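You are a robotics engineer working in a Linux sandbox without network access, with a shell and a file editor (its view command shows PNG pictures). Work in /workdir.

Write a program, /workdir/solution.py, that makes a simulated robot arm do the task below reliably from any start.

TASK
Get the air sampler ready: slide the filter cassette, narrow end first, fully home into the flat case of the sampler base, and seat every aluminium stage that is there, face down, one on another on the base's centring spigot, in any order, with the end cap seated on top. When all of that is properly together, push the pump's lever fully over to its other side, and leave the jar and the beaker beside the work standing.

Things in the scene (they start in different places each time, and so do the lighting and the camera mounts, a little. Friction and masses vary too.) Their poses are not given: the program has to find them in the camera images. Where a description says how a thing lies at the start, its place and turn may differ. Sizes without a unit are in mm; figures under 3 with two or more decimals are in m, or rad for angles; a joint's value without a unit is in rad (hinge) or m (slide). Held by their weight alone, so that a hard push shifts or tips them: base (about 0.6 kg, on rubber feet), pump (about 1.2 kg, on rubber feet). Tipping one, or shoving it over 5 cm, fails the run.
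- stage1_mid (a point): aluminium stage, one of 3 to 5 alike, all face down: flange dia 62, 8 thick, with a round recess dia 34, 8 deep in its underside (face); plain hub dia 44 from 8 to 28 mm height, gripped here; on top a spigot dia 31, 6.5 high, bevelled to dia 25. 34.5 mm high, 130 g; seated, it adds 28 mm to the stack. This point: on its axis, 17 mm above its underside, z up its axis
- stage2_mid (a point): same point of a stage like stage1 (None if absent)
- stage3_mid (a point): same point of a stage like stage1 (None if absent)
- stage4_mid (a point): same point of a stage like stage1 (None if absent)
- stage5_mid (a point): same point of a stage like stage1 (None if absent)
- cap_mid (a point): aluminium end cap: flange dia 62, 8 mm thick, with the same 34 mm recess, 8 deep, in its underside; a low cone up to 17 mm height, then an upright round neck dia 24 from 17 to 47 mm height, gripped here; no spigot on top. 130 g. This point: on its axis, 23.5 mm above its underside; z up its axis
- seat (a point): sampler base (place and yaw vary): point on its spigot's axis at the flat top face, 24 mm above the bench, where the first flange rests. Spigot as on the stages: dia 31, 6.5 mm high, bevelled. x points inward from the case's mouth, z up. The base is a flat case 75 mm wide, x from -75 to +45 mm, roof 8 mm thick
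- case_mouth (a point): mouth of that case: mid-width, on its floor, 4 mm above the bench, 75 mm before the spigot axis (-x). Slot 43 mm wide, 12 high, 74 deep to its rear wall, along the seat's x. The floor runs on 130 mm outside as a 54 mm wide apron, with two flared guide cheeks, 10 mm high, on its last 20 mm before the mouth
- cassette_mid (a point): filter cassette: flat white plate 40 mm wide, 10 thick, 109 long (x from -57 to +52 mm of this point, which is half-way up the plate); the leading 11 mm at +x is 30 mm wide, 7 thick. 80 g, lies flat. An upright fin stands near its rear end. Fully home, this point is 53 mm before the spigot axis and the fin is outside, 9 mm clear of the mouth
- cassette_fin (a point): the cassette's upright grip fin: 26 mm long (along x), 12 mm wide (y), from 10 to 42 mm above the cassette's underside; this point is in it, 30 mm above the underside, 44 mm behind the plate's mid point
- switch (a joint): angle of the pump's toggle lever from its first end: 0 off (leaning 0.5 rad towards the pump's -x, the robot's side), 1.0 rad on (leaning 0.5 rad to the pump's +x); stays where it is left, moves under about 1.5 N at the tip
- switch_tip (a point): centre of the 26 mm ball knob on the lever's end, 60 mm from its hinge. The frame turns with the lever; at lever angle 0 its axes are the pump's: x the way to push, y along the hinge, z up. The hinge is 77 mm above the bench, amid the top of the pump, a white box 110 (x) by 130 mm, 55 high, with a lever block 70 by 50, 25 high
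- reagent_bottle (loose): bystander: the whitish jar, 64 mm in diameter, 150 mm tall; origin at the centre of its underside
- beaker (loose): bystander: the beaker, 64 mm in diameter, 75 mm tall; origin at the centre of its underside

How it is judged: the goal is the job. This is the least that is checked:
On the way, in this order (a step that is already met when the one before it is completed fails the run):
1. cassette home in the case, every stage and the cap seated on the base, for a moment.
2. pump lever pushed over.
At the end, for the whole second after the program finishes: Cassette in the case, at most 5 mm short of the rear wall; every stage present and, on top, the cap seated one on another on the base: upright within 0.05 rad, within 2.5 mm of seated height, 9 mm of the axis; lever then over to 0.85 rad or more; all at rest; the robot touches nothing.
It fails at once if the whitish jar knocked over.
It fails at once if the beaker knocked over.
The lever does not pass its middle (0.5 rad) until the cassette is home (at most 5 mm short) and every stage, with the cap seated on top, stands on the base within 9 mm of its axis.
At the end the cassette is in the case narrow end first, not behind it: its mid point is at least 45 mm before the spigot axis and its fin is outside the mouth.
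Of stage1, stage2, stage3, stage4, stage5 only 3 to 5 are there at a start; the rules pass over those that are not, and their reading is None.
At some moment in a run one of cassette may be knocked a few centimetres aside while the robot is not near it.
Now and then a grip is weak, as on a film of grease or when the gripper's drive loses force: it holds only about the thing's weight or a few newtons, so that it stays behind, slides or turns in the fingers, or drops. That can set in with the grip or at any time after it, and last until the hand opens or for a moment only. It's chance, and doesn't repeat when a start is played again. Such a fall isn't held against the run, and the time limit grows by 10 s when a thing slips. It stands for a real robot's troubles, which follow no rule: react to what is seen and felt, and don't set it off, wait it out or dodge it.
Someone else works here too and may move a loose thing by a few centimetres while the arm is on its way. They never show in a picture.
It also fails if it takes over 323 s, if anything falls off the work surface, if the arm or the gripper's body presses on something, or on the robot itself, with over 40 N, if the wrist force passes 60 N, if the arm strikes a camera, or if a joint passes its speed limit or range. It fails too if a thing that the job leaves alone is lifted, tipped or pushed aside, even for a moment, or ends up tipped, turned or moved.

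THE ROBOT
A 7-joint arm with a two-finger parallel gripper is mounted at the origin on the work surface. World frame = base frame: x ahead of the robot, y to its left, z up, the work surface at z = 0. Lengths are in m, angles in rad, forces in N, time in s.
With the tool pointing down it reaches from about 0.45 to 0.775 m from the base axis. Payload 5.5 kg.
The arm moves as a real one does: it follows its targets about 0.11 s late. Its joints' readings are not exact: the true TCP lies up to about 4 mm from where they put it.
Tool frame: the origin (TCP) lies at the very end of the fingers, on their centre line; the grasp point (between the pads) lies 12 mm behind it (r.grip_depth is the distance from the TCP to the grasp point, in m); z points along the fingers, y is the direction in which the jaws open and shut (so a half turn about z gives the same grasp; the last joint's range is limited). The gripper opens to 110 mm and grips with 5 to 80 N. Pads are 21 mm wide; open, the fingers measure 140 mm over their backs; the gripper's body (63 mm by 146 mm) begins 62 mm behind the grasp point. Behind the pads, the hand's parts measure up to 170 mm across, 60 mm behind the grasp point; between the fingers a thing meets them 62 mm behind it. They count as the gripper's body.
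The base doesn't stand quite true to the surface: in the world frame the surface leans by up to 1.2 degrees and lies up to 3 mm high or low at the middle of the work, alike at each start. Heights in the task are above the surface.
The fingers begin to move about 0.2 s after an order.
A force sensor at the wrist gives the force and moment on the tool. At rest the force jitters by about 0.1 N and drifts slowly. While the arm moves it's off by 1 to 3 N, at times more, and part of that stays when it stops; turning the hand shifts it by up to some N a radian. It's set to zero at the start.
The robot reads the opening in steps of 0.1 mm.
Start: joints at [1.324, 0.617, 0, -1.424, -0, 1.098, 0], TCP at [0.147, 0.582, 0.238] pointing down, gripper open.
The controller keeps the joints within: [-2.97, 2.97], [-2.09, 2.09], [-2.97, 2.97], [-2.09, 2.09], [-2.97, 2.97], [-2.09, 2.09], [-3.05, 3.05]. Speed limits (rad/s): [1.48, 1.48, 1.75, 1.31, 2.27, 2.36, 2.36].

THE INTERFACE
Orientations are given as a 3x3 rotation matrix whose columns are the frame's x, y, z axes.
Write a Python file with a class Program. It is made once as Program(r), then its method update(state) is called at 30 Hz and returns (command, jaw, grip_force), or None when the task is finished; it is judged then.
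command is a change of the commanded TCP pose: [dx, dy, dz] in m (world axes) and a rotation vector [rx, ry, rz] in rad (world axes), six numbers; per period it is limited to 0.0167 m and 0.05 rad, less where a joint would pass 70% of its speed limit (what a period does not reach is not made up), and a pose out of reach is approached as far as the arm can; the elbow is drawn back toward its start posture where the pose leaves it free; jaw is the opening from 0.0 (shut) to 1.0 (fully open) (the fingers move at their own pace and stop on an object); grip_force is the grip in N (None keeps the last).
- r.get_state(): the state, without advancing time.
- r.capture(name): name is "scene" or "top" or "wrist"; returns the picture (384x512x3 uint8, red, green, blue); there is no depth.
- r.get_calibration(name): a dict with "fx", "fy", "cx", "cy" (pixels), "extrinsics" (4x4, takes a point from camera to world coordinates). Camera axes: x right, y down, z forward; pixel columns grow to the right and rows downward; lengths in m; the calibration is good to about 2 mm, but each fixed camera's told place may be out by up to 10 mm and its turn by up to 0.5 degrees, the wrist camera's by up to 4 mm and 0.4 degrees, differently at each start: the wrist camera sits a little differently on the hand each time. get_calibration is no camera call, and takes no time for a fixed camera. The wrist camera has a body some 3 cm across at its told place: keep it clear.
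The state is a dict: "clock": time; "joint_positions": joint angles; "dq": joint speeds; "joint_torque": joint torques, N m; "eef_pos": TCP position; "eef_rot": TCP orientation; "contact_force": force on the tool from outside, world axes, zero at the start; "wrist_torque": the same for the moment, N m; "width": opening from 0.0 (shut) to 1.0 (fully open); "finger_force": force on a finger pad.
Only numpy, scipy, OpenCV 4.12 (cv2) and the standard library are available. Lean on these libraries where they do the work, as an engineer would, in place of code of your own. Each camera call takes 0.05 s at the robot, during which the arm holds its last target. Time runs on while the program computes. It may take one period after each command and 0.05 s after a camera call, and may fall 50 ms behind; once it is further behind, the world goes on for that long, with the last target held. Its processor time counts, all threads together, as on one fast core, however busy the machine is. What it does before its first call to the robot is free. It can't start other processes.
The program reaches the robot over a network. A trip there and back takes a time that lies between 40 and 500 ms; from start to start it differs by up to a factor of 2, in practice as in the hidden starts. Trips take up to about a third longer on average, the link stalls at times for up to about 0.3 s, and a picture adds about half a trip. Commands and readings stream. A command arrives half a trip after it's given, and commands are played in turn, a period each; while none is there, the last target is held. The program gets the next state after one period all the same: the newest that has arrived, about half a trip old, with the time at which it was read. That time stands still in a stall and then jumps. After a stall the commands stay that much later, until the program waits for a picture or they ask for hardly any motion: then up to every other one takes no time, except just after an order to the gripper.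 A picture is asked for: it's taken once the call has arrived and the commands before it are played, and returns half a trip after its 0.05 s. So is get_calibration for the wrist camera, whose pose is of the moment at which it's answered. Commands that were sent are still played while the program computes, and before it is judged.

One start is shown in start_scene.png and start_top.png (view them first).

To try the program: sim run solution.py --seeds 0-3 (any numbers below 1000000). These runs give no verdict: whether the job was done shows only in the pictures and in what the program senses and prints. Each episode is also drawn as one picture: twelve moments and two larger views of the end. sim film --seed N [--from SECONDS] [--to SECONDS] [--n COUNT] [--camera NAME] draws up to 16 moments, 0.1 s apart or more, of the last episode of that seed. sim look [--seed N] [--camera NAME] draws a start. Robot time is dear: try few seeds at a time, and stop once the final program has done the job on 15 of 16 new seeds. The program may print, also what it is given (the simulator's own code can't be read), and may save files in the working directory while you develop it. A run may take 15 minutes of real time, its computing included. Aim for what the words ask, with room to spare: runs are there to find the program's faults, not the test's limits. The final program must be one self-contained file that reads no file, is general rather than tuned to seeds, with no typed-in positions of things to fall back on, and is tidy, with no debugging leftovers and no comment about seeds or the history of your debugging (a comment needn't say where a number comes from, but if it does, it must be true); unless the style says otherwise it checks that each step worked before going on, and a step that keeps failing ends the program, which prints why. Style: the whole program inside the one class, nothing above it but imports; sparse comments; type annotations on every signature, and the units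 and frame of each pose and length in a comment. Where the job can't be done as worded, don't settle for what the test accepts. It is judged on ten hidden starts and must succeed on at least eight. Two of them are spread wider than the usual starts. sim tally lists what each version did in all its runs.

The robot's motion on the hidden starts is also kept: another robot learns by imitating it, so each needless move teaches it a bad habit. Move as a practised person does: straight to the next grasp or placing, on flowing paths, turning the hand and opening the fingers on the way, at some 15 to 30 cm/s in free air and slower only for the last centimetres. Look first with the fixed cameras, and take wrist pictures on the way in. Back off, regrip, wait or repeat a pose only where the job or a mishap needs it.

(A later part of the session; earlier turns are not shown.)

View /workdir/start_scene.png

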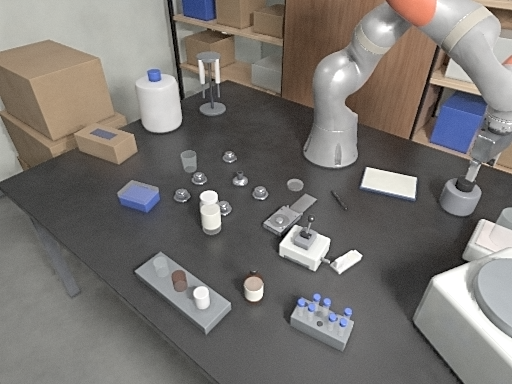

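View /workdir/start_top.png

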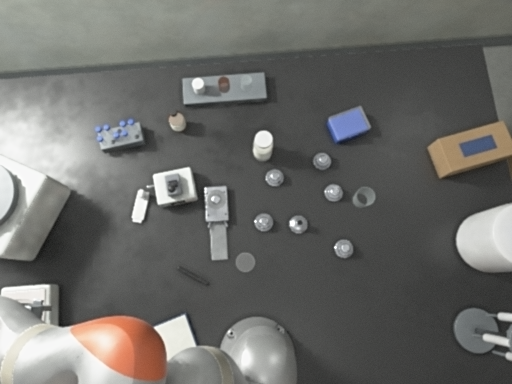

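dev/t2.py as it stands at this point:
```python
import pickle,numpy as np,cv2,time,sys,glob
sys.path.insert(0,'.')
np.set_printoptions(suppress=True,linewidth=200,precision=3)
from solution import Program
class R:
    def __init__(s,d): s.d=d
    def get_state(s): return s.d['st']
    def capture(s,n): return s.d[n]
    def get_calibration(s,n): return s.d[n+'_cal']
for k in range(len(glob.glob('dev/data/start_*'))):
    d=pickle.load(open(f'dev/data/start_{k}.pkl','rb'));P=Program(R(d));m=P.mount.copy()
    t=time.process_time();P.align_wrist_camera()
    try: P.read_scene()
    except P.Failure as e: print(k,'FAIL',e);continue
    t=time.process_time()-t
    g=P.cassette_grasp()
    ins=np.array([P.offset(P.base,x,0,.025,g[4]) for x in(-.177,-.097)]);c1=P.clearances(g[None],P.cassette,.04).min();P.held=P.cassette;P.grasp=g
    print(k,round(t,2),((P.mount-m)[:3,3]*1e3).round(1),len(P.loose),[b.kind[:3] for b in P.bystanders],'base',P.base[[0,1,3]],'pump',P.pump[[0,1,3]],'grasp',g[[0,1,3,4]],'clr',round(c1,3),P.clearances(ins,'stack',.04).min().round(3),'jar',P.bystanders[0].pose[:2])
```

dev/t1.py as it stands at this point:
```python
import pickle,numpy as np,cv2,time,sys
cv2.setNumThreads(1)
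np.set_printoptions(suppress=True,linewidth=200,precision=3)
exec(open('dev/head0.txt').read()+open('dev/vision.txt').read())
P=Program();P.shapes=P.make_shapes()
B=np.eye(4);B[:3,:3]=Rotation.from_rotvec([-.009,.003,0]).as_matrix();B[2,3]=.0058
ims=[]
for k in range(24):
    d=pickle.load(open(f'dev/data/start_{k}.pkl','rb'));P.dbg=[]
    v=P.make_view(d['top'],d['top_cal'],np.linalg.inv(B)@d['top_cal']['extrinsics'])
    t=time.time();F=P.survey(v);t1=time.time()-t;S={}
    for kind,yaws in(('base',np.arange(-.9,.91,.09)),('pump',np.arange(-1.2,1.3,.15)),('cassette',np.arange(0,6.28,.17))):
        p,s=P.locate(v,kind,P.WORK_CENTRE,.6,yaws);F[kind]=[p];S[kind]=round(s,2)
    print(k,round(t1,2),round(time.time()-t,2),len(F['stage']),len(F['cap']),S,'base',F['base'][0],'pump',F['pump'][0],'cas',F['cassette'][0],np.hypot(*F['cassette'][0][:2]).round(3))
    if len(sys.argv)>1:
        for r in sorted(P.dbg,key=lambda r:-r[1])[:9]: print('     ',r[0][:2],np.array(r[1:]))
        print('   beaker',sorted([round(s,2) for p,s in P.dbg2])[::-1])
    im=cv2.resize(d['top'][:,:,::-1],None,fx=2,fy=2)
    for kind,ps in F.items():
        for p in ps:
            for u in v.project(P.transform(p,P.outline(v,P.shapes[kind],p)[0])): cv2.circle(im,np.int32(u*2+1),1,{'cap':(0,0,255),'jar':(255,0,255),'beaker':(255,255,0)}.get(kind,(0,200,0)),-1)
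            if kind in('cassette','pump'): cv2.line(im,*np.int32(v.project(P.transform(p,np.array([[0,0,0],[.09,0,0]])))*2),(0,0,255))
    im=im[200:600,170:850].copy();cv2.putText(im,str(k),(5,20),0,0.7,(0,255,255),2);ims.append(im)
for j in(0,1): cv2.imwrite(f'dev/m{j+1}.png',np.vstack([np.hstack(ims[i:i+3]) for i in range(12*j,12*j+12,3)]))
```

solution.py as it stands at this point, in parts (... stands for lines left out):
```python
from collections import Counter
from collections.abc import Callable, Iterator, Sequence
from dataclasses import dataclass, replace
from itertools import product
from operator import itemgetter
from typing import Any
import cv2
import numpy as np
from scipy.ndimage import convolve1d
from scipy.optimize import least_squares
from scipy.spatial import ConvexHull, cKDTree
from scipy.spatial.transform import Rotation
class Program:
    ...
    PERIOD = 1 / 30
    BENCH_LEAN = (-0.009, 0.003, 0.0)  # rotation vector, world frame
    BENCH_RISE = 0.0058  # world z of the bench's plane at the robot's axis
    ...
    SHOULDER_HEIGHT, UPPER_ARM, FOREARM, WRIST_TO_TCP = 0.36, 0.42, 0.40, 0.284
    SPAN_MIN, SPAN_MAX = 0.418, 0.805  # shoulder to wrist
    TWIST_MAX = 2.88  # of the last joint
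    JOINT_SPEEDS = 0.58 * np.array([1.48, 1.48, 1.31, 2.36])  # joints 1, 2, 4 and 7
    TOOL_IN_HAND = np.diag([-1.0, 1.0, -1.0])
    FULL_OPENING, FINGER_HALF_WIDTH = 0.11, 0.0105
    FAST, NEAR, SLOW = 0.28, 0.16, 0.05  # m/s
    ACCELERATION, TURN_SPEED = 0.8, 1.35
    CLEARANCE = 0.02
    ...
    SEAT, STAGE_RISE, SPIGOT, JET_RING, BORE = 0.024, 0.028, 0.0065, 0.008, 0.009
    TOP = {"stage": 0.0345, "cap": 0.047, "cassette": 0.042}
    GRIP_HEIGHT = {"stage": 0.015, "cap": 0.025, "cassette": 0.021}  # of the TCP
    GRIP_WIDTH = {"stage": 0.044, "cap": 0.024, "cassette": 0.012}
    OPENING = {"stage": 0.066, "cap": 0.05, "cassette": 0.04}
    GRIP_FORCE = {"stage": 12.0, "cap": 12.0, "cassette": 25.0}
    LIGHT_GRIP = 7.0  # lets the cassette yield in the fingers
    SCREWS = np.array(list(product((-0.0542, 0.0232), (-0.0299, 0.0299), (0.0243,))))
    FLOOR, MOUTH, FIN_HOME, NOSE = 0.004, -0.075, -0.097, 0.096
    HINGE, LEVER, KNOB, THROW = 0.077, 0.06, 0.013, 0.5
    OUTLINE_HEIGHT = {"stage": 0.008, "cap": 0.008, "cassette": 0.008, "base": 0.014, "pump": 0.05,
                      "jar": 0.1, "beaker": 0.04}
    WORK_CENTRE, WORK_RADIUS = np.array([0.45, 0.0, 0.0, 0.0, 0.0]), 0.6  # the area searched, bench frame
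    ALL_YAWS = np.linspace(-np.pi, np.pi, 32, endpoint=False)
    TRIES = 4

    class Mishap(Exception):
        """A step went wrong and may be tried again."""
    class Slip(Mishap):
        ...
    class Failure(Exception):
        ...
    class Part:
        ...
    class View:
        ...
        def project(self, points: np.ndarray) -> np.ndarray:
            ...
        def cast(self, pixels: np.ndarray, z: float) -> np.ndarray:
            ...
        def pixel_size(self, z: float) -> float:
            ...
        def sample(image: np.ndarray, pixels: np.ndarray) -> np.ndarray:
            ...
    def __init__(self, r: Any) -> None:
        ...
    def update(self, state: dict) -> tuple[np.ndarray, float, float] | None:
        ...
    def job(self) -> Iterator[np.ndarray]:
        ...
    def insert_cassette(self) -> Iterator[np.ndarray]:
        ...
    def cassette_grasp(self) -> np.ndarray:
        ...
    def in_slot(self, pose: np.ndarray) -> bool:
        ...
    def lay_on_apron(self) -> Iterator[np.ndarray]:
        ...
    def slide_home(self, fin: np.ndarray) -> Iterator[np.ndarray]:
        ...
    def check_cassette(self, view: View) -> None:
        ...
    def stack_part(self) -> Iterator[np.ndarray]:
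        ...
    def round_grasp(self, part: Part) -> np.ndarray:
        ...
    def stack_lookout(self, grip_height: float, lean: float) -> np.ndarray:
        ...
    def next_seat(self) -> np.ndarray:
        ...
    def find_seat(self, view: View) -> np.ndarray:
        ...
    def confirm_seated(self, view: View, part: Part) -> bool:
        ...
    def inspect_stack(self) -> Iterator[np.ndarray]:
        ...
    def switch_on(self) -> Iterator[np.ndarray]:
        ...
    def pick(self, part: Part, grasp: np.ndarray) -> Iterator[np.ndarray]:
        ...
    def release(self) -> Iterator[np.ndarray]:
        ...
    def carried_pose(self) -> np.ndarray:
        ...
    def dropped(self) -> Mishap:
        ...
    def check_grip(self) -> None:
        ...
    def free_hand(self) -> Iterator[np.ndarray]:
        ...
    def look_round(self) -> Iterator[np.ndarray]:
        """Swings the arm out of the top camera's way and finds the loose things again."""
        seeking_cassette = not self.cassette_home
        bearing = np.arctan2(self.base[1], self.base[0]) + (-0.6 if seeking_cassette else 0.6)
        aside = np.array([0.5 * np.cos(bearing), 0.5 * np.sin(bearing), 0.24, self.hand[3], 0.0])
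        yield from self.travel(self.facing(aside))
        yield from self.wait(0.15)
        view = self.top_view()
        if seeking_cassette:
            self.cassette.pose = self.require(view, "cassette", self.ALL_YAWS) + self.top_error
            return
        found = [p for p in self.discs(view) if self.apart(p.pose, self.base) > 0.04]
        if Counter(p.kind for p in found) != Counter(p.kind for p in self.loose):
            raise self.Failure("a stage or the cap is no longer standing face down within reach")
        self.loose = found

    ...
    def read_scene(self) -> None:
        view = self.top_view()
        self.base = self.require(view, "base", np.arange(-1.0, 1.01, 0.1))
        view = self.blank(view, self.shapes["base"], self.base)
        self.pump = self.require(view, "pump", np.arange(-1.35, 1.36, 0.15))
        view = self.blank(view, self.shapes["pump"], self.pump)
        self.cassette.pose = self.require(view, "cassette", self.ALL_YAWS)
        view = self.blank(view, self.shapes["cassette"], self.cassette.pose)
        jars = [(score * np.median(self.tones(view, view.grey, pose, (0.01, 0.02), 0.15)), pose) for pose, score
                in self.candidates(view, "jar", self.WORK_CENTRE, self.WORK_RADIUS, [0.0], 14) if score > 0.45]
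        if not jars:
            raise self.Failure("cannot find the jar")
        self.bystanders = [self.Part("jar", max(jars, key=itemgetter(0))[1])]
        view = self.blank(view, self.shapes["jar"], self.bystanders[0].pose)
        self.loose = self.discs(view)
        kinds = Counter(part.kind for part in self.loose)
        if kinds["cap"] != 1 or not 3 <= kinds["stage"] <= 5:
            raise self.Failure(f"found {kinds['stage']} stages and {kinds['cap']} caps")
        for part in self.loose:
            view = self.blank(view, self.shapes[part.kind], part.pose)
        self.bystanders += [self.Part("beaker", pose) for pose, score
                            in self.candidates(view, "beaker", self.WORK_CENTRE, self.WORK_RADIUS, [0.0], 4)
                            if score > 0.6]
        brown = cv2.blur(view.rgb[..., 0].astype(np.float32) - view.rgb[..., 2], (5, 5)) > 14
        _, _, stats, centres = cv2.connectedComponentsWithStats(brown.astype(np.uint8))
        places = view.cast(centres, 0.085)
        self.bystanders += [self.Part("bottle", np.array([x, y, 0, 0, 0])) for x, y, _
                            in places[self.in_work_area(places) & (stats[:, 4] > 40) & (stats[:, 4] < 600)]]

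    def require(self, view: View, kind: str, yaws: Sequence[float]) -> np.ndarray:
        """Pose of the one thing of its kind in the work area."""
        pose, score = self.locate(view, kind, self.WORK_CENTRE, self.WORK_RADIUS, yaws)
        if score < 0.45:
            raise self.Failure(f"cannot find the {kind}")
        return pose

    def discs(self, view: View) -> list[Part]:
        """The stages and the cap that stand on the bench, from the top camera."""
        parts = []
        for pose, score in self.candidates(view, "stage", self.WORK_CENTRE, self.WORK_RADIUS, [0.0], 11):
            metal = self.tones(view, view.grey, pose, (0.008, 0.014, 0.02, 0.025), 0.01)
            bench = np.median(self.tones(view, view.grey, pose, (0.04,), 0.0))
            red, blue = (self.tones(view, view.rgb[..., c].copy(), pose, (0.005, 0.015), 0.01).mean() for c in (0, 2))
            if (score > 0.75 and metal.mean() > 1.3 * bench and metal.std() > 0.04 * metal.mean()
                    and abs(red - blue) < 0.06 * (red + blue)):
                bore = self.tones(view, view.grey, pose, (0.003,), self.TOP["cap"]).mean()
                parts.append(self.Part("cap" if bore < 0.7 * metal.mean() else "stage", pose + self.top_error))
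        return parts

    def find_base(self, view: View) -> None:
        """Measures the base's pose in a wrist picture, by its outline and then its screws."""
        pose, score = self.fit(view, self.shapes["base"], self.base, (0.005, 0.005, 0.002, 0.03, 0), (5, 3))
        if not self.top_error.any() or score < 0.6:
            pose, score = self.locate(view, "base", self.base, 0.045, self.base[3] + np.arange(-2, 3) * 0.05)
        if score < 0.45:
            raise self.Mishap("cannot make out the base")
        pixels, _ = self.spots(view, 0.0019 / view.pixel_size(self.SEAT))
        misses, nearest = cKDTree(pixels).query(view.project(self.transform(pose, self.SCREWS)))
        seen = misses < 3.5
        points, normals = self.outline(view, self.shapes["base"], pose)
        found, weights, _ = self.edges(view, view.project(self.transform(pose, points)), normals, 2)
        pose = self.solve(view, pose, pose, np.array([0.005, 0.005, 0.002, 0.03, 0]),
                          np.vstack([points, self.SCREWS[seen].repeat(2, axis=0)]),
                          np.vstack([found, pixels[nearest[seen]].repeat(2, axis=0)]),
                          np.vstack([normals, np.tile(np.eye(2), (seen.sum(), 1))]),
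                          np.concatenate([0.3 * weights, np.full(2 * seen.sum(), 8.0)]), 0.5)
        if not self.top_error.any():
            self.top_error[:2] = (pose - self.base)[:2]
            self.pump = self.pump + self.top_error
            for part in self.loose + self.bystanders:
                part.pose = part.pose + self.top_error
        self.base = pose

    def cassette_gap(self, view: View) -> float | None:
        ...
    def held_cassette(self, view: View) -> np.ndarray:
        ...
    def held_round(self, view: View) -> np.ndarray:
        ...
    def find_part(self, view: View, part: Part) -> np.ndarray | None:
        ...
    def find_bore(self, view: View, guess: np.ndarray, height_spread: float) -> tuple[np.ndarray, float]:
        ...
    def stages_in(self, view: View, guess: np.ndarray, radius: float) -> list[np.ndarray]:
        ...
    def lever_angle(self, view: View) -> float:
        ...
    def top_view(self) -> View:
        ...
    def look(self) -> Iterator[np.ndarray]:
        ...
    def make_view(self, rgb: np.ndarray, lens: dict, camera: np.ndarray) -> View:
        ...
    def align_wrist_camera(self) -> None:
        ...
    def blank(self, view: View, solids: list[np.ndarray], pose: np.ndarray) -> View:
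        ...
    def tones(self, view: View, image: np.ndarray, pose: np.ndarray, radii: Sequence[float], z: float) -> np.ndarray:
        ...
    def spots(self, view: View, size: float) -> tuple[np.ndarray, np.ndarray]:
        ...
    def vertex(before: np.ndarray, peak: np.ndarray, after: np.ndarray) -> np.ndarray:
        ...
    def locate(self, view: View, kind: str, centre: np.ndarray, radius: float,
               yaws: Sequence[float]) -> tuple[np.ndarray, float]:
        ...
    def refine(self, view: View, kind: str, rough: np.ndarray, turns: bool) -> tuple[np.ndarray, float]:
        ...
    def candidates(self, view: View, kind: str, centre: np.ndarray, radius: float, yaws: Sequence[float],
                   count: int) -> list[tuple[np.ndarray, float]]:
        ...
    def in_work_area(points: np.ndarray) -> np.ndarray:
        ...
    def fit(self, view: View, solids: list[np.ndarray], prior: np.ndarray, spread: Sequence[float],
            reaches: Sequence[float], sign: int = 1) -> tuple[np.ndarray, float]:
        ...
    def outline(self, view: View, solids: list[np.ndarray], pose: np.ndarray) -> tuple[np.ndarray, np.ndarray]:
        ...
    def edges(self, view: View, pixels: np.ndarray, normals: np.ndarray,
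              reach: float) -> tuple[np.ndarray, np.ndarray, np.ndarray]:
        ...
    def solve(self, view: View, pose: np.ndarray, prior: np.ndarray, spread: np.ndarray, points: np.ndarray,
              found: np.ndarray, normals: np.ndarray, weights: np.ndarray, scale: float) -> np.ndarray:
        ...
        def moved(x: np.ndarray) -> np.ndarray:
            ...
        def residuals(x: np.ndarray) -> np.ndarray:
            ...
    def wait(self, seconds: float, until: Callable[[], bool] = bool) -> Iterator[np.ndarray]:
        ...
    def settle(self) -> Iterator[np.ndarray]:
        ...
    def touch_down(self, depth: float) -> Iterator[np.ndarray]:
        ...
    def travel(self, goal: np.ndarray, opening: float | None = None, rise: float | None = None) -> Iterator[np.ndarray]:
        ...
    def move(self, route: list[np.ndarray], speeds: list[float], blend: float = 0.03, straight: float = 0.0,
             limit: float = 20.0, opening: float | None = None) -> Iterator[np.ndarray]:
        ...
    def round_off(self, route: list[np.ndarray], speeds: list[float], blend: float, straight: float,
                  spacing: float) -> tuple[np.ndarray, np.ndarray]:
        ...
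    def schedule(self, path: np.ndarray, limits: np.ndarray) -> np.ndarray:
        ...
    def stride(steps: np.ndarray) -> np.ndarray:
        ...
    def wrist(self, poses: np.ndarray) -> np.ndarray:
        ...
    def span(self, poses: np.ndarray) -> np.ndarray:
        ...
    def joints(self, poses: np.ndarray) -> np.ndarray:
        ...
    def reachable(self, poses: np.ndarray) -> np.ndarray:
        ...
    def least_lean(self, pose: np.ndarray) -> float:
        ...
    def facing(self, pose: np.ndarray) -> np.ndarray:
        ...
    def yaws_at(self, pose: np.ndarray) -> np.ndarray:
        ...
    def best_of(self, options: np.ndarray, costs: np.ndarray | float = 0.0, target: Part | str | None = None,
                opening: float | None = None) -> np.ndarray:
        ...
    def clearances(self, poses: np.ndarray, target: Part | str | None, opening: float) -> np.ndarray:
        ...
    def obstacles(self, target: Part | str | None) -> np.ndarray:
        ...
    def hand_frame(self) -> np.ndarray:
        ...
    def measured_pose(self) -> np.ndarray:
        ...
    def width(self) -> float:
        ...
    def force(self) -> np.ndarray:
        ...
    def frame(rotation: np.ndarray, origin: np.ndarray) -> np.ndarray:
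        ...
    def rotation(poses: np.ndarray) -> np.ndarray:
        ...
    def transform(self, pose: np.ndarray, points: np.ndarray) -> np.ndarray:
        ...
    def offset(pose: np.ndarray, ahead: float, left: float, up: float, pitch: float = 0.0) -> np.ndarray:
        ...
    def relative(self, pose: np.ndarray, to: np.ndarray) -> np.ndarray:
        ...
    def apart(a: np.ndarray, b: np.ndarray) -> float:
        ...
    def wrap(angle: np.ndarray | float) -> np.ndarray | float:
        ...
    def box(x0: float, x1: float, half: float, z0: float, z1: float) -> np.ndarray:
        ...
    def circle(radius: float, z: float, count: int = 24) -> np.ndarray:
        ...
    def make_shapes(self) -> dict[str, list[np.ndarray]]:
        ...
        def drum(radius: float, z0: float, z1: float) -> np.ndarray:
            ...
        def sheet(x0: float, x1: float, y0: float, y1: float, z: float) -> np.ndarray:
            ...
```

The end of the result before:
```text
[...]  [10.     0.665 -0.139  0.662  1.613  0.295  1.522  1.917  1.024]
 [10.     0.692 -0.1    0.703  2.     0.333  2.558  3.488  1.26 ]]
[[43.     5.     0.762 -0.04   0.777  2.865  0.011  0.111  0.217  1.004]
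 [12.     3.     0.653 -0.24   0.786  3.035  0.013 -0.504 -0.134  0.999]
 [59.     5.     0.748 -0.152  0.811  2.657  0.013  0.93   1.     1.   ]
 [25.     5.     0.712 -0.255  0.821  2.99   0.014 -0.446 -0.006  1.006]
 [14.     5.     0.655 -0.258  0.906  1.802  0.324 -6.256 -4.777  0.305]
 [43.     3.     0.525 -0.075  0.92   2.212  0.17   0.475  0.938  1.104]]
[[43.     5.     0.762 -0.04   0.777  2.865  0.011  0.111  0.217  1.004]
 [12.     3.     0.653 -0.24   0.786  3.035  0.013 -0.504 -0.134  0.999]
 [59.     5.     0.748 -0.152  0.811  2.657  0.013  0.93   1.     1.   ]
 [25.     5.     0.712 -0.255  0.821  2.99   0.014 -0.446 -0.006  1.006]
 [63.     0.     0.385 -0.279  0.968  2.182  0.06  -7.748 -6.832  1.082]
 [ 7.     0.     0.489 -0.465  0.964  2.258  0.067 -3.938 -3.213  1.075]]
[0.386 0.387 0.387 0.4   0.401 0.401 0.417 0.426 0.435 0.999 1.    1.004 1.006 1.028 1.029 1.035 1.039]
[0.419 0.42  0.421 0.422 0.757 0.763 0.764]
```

```bash
cd /workdir; python3 - <<'E'
s=open('solution.py').read()
a=s.index('        jars = [(score');b=s.index('        kinds = Counter')
s=s[:a]+'''        jar = self.find_jar(view)
        view = self.blank(view, self.shapes["jar"], jar)
        discs = self.discs(view)
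        self.loose = [part for part in discs if part.kind != "bottle"]
        self.bystanders = [self.Part("jar", jar), *(part for part in discs if part.kind == "bottle")]
'''+s[b:]
a=s.index('        brown = cv2.blur');b=s.index('    def require(')
s=s[:a]+'''
    def find_jar(self, view: View) -> np.ndarray:
        """Pose of the jar: the brightest wide patch that fits its outline."""
        size = int(0.045 / view.pixel_size(0.1)) | 1
        wide = cv2.erode(view.grey * view.clear, cv2.getStructuringElement(cv2.MORPH_ELLIPSE, (size, size)))
        rows, cols = np.nonzero((wide == cv2.dilate(wide, np.ones((2 * size, 2 * size)))) & (wide > 80))
        pixels = np.column_stack([cols, rows])[np.argsort(-wide[rows, cols])].astype(float)
        pixels = pixels[self.in_work_area(view.cast(pixels, 0.15))]
        fits = []
        for pixel, z in product(pixels[:6], (0.15, 0.11, 0.07, 0.03)):
            fits.append(self.fit(view, self.shapes["jar"], np.array([*view.cast(pixel, z)[:2], 0, 0, 0]),
                                 (0.02, 0.02, 0, 0, 0), (5, 3, 2)))
            if fits[-1][1] > 0.85:
                break
        pose, score = max(fits, key=itemgetter(1), default=(None, 0.0))
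        if score < 0.55:
            raise self.Failure("cannot find the jar")
        return pose

'''+s[b:]
a=s.index('    def discs(');b=s.index('    def find_base(')
s=s[:a]+'''    def discs(self, view: View) -> list[Part]:
        """The stages, the cap and any brown bottle that stand on the bench, from the top camera."""
        redness = view.rgb[..., 0].astype(np.float32) - view.rgb[..., 2]
        parts = []
        for pose, score in self.candidates(view, "stage", self.WORK_CENTRE, self.WORK_RADIUS, [0.0], 11):
            metal = self.tones(view, view.grey, pose, (0.008, 0.014, 0.02, 0.025), 0.01)
            bench = np.median(self.tones(view, view.grey, pose, (0.04,), 0.0))
            bore = self.tones(view, view.grey, pose, (0.003,), self.TOP["cap"]).mean()
            if self.tones(view, redness, pose, (0.005, 0.012, 0.02), 0.01).mean() > 8:
                pose[:2] = view.cast(view.project(pose[:3]), 0.06)[:2]
                parts.append(self.Part("bottle", pose + self.top_error))
            elif score > 0.78 and metal.mean() > 1.4 * bench and metal.std() > 0.033 * metal.mean():
                parts.append(self.Part("cap" if bore < 0.7 * metal.mean() else "stage", pose + self.top_error))
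        return parts

'''+s[b:]
s=s.replace("found = [p for p in self.discs(view) if self.apart","found = [p for p in self.discs(view) if p.kind != \"bottle\" and self.apart")
s=s.replace('"jar": 0.1, "beaker"','"beaker"')
open('solution.py','w').write(s)
E
cat >> dev/t2.py <<'E'
    v=P.top_view();im=cv2.resize(d['top'][:,:,::-1],None,fx=1.5,fy=1.5)
    for q in [P.cassette,P.Part('base',P.base),P.Part('pump',P.pump)]+P.loose+P.bystanders:
        kind,p=q.kind,q.pose
        for u in v.project(P.transform(p,P.outline(v,P.shapes[kind],p)[0] if kind!='bottle' else P.circle(.027,.06))): cv2.circle(im,np.int32(u*1.5+.7),0,{'cap':(0,0,255),'jar':(255,0,255),'beaker':(255,255,0),'bottle':(0,255,255)}.get(kind,(0,255,0)),-1)
        if kind in('cassette','pump'): cv2.line(im,*np.int32(v.project(P.transform(p,np.array([[0,0,0],[.15,0,0]])))*1.5),(0,0,255))
    im=im[140:440,120:630].copy();cv2.putText(im,str(k),(5,20),0,0.7,(0,255,255),2);R.ims=getattr(R,'ims',[])+[im]
ims=R.ims[-40:]
for j in(0,1): cv2.imwrite(f'dev/m{j+1}.png',np.vstack([np.hstack(ims[i:i+4]) for i in range(20*j,20*j+20,4)]))
E
OMP_NUM_THREADS=1 python3 dev/t2.py | cut -c1-230
```

View /workdir/dev/m1.png

View /workdir/dev/m2.png

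```text
0 FAIL cannot find the jar
1 0.6 [-1.4  0.9 -0.3] 6 ['jar', 'bot', 'bea', 'bea'] base [0.626 0.029 0.027] pump [ 0.668  0.203 -0.555] grasp [0.538 0.256 1.729 0.   ] clr 0.012 0.046 jar [ 0.65  -0.158]
2 0.59 [ 0.5 -1.8  0.2] 6 ['jar', 'bot', 'bea'] base [0.508 0.087 0.179] pump [ 0.633  0.26  -0.317] grasp [ 0.378  0.35  -0.602  0.3  ] clr 0.082 0.049 jar [ 0.633 -0.059]
3 FAIL cannot find the jar
4 0.57 [-2.1  1.   4.2] 4 ['jar', 'bot', 'bea', 'bea'] base [ 0.687  0.006 -0.18 ] pump [0.553 0.426 0.163] grasp [0.561 0.189 3.177 0.   ] clr 0.069 0.047 jar [ 0.676 -0.112]
5 0.59 [-3.9  1.6  3.1] 5 ['jar', 'bot', 'bea'] base [ 0.716 -0.011 -0.09 ] pump [ 0.628  0.24  -0.289] grasp [0.343 0.304 0.324 0.   ] clr 0.147 0.038 jar [ 0.694 -0.144]
6 FAIL cannot find the jar
7 0.66 [-1.   1.8 -1.7] 6 ['jar', 'bot', 'bea', 'bea'] base [ 0.56  -0.071 -0.049] pump [0.603 0.29  0.058] grasp [0.4   0.297 0.615 0.13 ] clr 0.056 0.036 jar [ 0.679 -0.139]
8 FAIL cannot find the jar
9 0.44 [2.1 1.7 2.6] 4 ['jar', 'bot', 'bea', 'bea'] base [ 0.691  0.078 -0.193] pump [ 0.603  0.36  -0.121] grasp [0.418 0.07  1.647 0.   ] clr 0.018 0.068 jar [ 0.615 -0.233]
10 0.59 [-1.1  2.2  0.5] 5 ['jar', 'bot', 'bea', 'bea'] base [0.615 0.085 0.106] pump [0.607 0.368 0.127] grasp [ 0.429  0.27  -0.084  0.   ] clr 0.073 0.03 jar [ 0.709 -0.075]
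11 FAIL cannot find the jar
12 0.67 [-2.4  0.4 -1.2] 4 ['jar', 'bot', 'bea'] base [ 0.705  0.093 -0.133] pump [ 0.515  0.398 -0.133] grasp [0.416 0.256 1.995 0.   ] clr 0.039 0.048 jar [ 0.608 -0.215]
13 0.64 [-1.   2.6 -0.4] 5 ['jar', 'bot', 'bea', 'bea'] base [ 0.616  0.052 -0.098] pump [ 0.585  0.326 -0.441] grasp [ 0.436  0.237 -0.242  0.   ] clr 0.039 0.034 jar [ 0.715 -0.018]
14 0.48 [0.6 1.6 0.6] 6 ['jar', 'bot', 'bea'] base [ 0.644 -0.048  0.146] pump [ 0.59   0.332 -0.098] grasp [ 0.448  0.237 -0.991  0.   ] clr 0.039 0.055 jar [ 0.696 -0.154]
15 0.73 [-1.7 -2.9 -1.7] 4 ['jar', 'bot', 'bea', 'bea'] base [ 0.706  0.139 -0.18 ] pump [ 0.561  0.374 -0.295] grasp [ 0.428  0.167 -1.042  0.   ] clr 0.052 0.043 jar [ 0.638 -0.105]
16 0.66 [ 1.  -0.  -0.9] 5 ['jar', 'bot', 'bea'] base [ 0.581  0.039 -0.062] pump [0.609 0.236 0.481] grasp [ 0.487  0.184 -2.404  0.06 ] clr 0.04 0.06 jar [ 0.681 -0.111]
17 0.46 [-3.3 -0.3 -1. ] 6 ['jar', 'bot', 'bea', 'bea'] base [ 0.57   0.01  -0.056] pump [0.636 0.252 0.125] grasp [0.416 0.278 0.545 0.1  ] clr 0.075 0.028 jar [ 0.579 -0.179]
18 0.39 [ 1.2  1.1 -1.3] 6 ['jar', 'bot', 'bea', 'bea'] base [ 0.568  0.112 -0.173] pump [ 0.629  0.309 -0.159] grasp [0.512 0.347 3.475 0.01 ] clr 0.027 0.022 jar [ 0.597 -0.13 ]
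19 0.51 [ 0.1 -1.7  1.7] 6 ['jar', 'bot', 'bea', 'bea'] base [ 0.569  0.119 -0.176] pump [ 0.629  0.367 -0.038] grasp [0.335 0.328 0.922 0.   ] clr 0.142 0.022 jar [ 0.614 -0.052]
20 FAIL cannot find the jar
21 FAIL cannot find the jar
22 FAIL cannot find the jar
23 FAIL cannot find the jar
24 FAIL cannot find the jar
25 0.58 [ 0.5 -1.6  0.7] 6 ['jar', 'bot', 'bea', 'bea'] base [ 0.594  0.042 -0.05 ] pump [0.539 0.279 0.325] grasp [0.416 0.161 1.667 0.01 ] clr 0.038 0.025 jar [ 0.661 -0.231]
26 FAIL cannot find the jar
27 0.41 [ 2.1 -0.3  0.6] 4 ['jar', 'bot', 'bea'] base [0.537 0.059 0.076] pump [0.496 0.455 0.331] grasp [ 0.488  0.231 -1.478  0.21 ] clr 0.081 0.081 jar [ 0.568 -0.132]
28 FAIL cannot find the jar
29 0.39 [1.1 0.8 3.1] 4 ['jar', 'bot', 'bea'] base [ 0.581 -0.042  0.04 ] pump [ 0.607  0.312 -0.524] grasp [ 0.355  0.321 -0.253  0.06 ] clr 0.079 0.042 jar [ 0.625 -0.154]
30 FAIL cannot find the jar
31 FAIL cannot find the jar
32 FAIL cannot find the jar
33 0.57 [ 1.2 -1.1  0.8] 5 ['jar', 'bot', 'bea', 'bea'] base [0.619 0.17  0.062] pump [0.518 0.379 0.318] grasp [0.477 0.244 0.222 0.   ] clr 0.013 0.049 jar [0.246 0.7  ]
34 FAIL cannot find the jar
35 0.59 [1.2 1.7 3.6] 4 ['jar', 'bot', 'bea', 'bea'] base [0.597 0.075 0.179] pump [0.657 0.299 0.004] grasp [ 0.427  0.258 -1.938  0.   ] clr 0.073 0.055 jar [ 0.632 -0.195]
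36 0.64 [-1.5  2.1  3.4] 4 ['jar', 'bot', 'bea', 'bea'] base [ 0.671  0.107 -0.046] pump [ 0.653  0.261 -0.041] grasp [0.469 0.363 0.264 0.   ] clr 0.065 0.039 jar [ 0.68  -0.179]
37 0.39 [0.9 1.2 0.3] 6 ['jar', 'bot', 'bea', 'bea'] base [0.641 0.104 0.05 ] pump [0.6   0.37  0.418] grasp [ 0.444  0.225 -2.148  0.   ] clr 0.064 0.034 jar [ 0.579 -0.17 ]
38 0.47 [ 0.  -0.6  3.6] 6 ['jar', 'bot', 'bea', 'bea'] base [0.63  0.113 0.084] pump [ 0.529  0.445 -0.137] grasp [ 0.489  0.311 -1.648  0.   ] clr 0.038 0.075 jar [ 0.614 -0.187]
39 FAIL cannot find the jar
40 0.61 [-0.6 -2.   3.8] 6 ['jar', 'bot', 'bea', 'bea'] base [ 0.583  0.158 -0.181] pump [0.525 0.323 0.004] grasp [ 0.377  0.314 -2.186  0.   ] clr 0.028 0.027 jar [0.24 0.7 ]
41 0.55 [-3.8  0.3  1. ] 5 ['jar', 'bot', 'bea', 'bea'] base [0.671 0.089 0.135] pump [ 0.633  0.345 -0.174] grasp [0.479 0.317 0.828 0.   ] clr 0.039 0.06 jar [ 0.677 -0.203]
42 FAIL cannot find the jar
43 0.63 [-0.8 -0.8  1. ] 6 ['jar', 'bot', 'bea'] base [0.665 0.07  0.075] pump [0.576 0.415 0.372] grasp [0.531 0.15  2.875 0.   ] clr 0.057 0.059 jar [ 0.706 -0.036]
44 FAIL cannot find the jar
45 FAIL cannot find the jar
46 0.61 [0.8 0.1 2.4] 4 ['jar', 'bot', 'bea', 'bea'] base [0.551 0.026 0.121] pump [0.546 0.361 0.272] grasp [0.504 0.187 3.236 0.17 ] clr 0.036 0.027 jar [ 0.685 -0.208]
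47 FAIL cannot find the jar
48 FAIL cannot find the jar
49 FAIL cannot find the jar
50 0.5 [-2.2 -0.6  4.5] 5 ['jar', 'bot', 'bea'] base [ 0.537  0.053 -0.12 ] pump [0.552 0.299 0.393] grasp [0.43  0.264 2.97  0.2  ] clr 0.031 0.082 jar [ 0.616 -0.234]
51 0.46 [-3.   2.3  0.8] 5 ['jar', 'bot', 'bea', 'bea'] base [0.673 0.09  0.042] pump [0.654 0.28  0.003] grasp [0.538 0.292 1.821 0.   ] clr -0.013 0.043 jar [ 0.67  -0.165]
52 FAIL cannot find the jar
53 FAIL cannot find the jar
54 0.63 [-3.5 -0.1 -1.4] 6 ['jar', 'bot', 'bea'] base [ 0.623  0.149 -0.118] pump [ 0.602  0.331 -0.014] grasp [0.337 0.248 0.304 0.   ] clr 0.075 0.043 jar [ 0.579 -0.029]
55 FAIL cannot find the jar
56 0.6 [-3.4  1.6  3.1] 5 ['jar', 'bot', 'bea', 'bea'] base [0.528 0.094 0.081] pump [ 0.669  0.229 -0.153] grasp [0.348 0.351 0.465 0.22 ] clr 0.163 0.014 jar [ 0.668 -0.022]
57 0.44 [-3.3  0.4 -1.1] 5 ['jar', 'bot', 'bea', 'bea'] base [ 0.522 -0.061 -0.069] pump [0.464 0.389 0.48 ] grasp [ 0.485  0.183 -2.058  0.27 ] clr 0.081 0.023 jar [ 0.674 -0.179]
58 FAIL cannot find the jar
59 0.63 [-3.2 -0.5  0.9] 5 ['jar', 'bot', 'bea', 'bea'] base [ 0.571  0.027 -0.108] pump [ 0.626  0.221 -0.603] grasp [ 0.51   0.318 -1.536  0.09 ] clr 0.028 0.031 jar [ 0.694 -0.14 ]
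60 0.5 [-4.   2.8  2.1] 4 ['jar', 'bot', 'bea'] base [ 0.64  -0.05   0.192] pump [ 0.606  0.294 -0.089] grasp [ 0.353  0.346 -1.575  0.   ] clr 0.105 0.018 jar [ 0.643 -0.166]
61 0.62 [ 0.7 -1.6  2.2] 6 ['jar', 'bot', 'bea', 'bea'] base [0.622 0.082 0.07 ] pump [0.621 0.242 0.295] grasp [0.479 0.268 1.355 0.   ] clr 0.02 0.033 jar [0.255 0.695]
62 FAIL cannot find the jar
63 FAIL cannot find the jar
Traceback (most recent call last):
  File "/workdir/dev/t2.py", line 26, in <module>
    for j in(0,1): cv2.imwrite(f'dev/m{j+1}.png',np.vstack([np.hstack(ims[i:i+4]) for i in range(20*j,20*j+20,4)]))
                                                            ~~~~~~~~~^^^^^^^^^^^^
ValueError: need at least one array to concatenate
```

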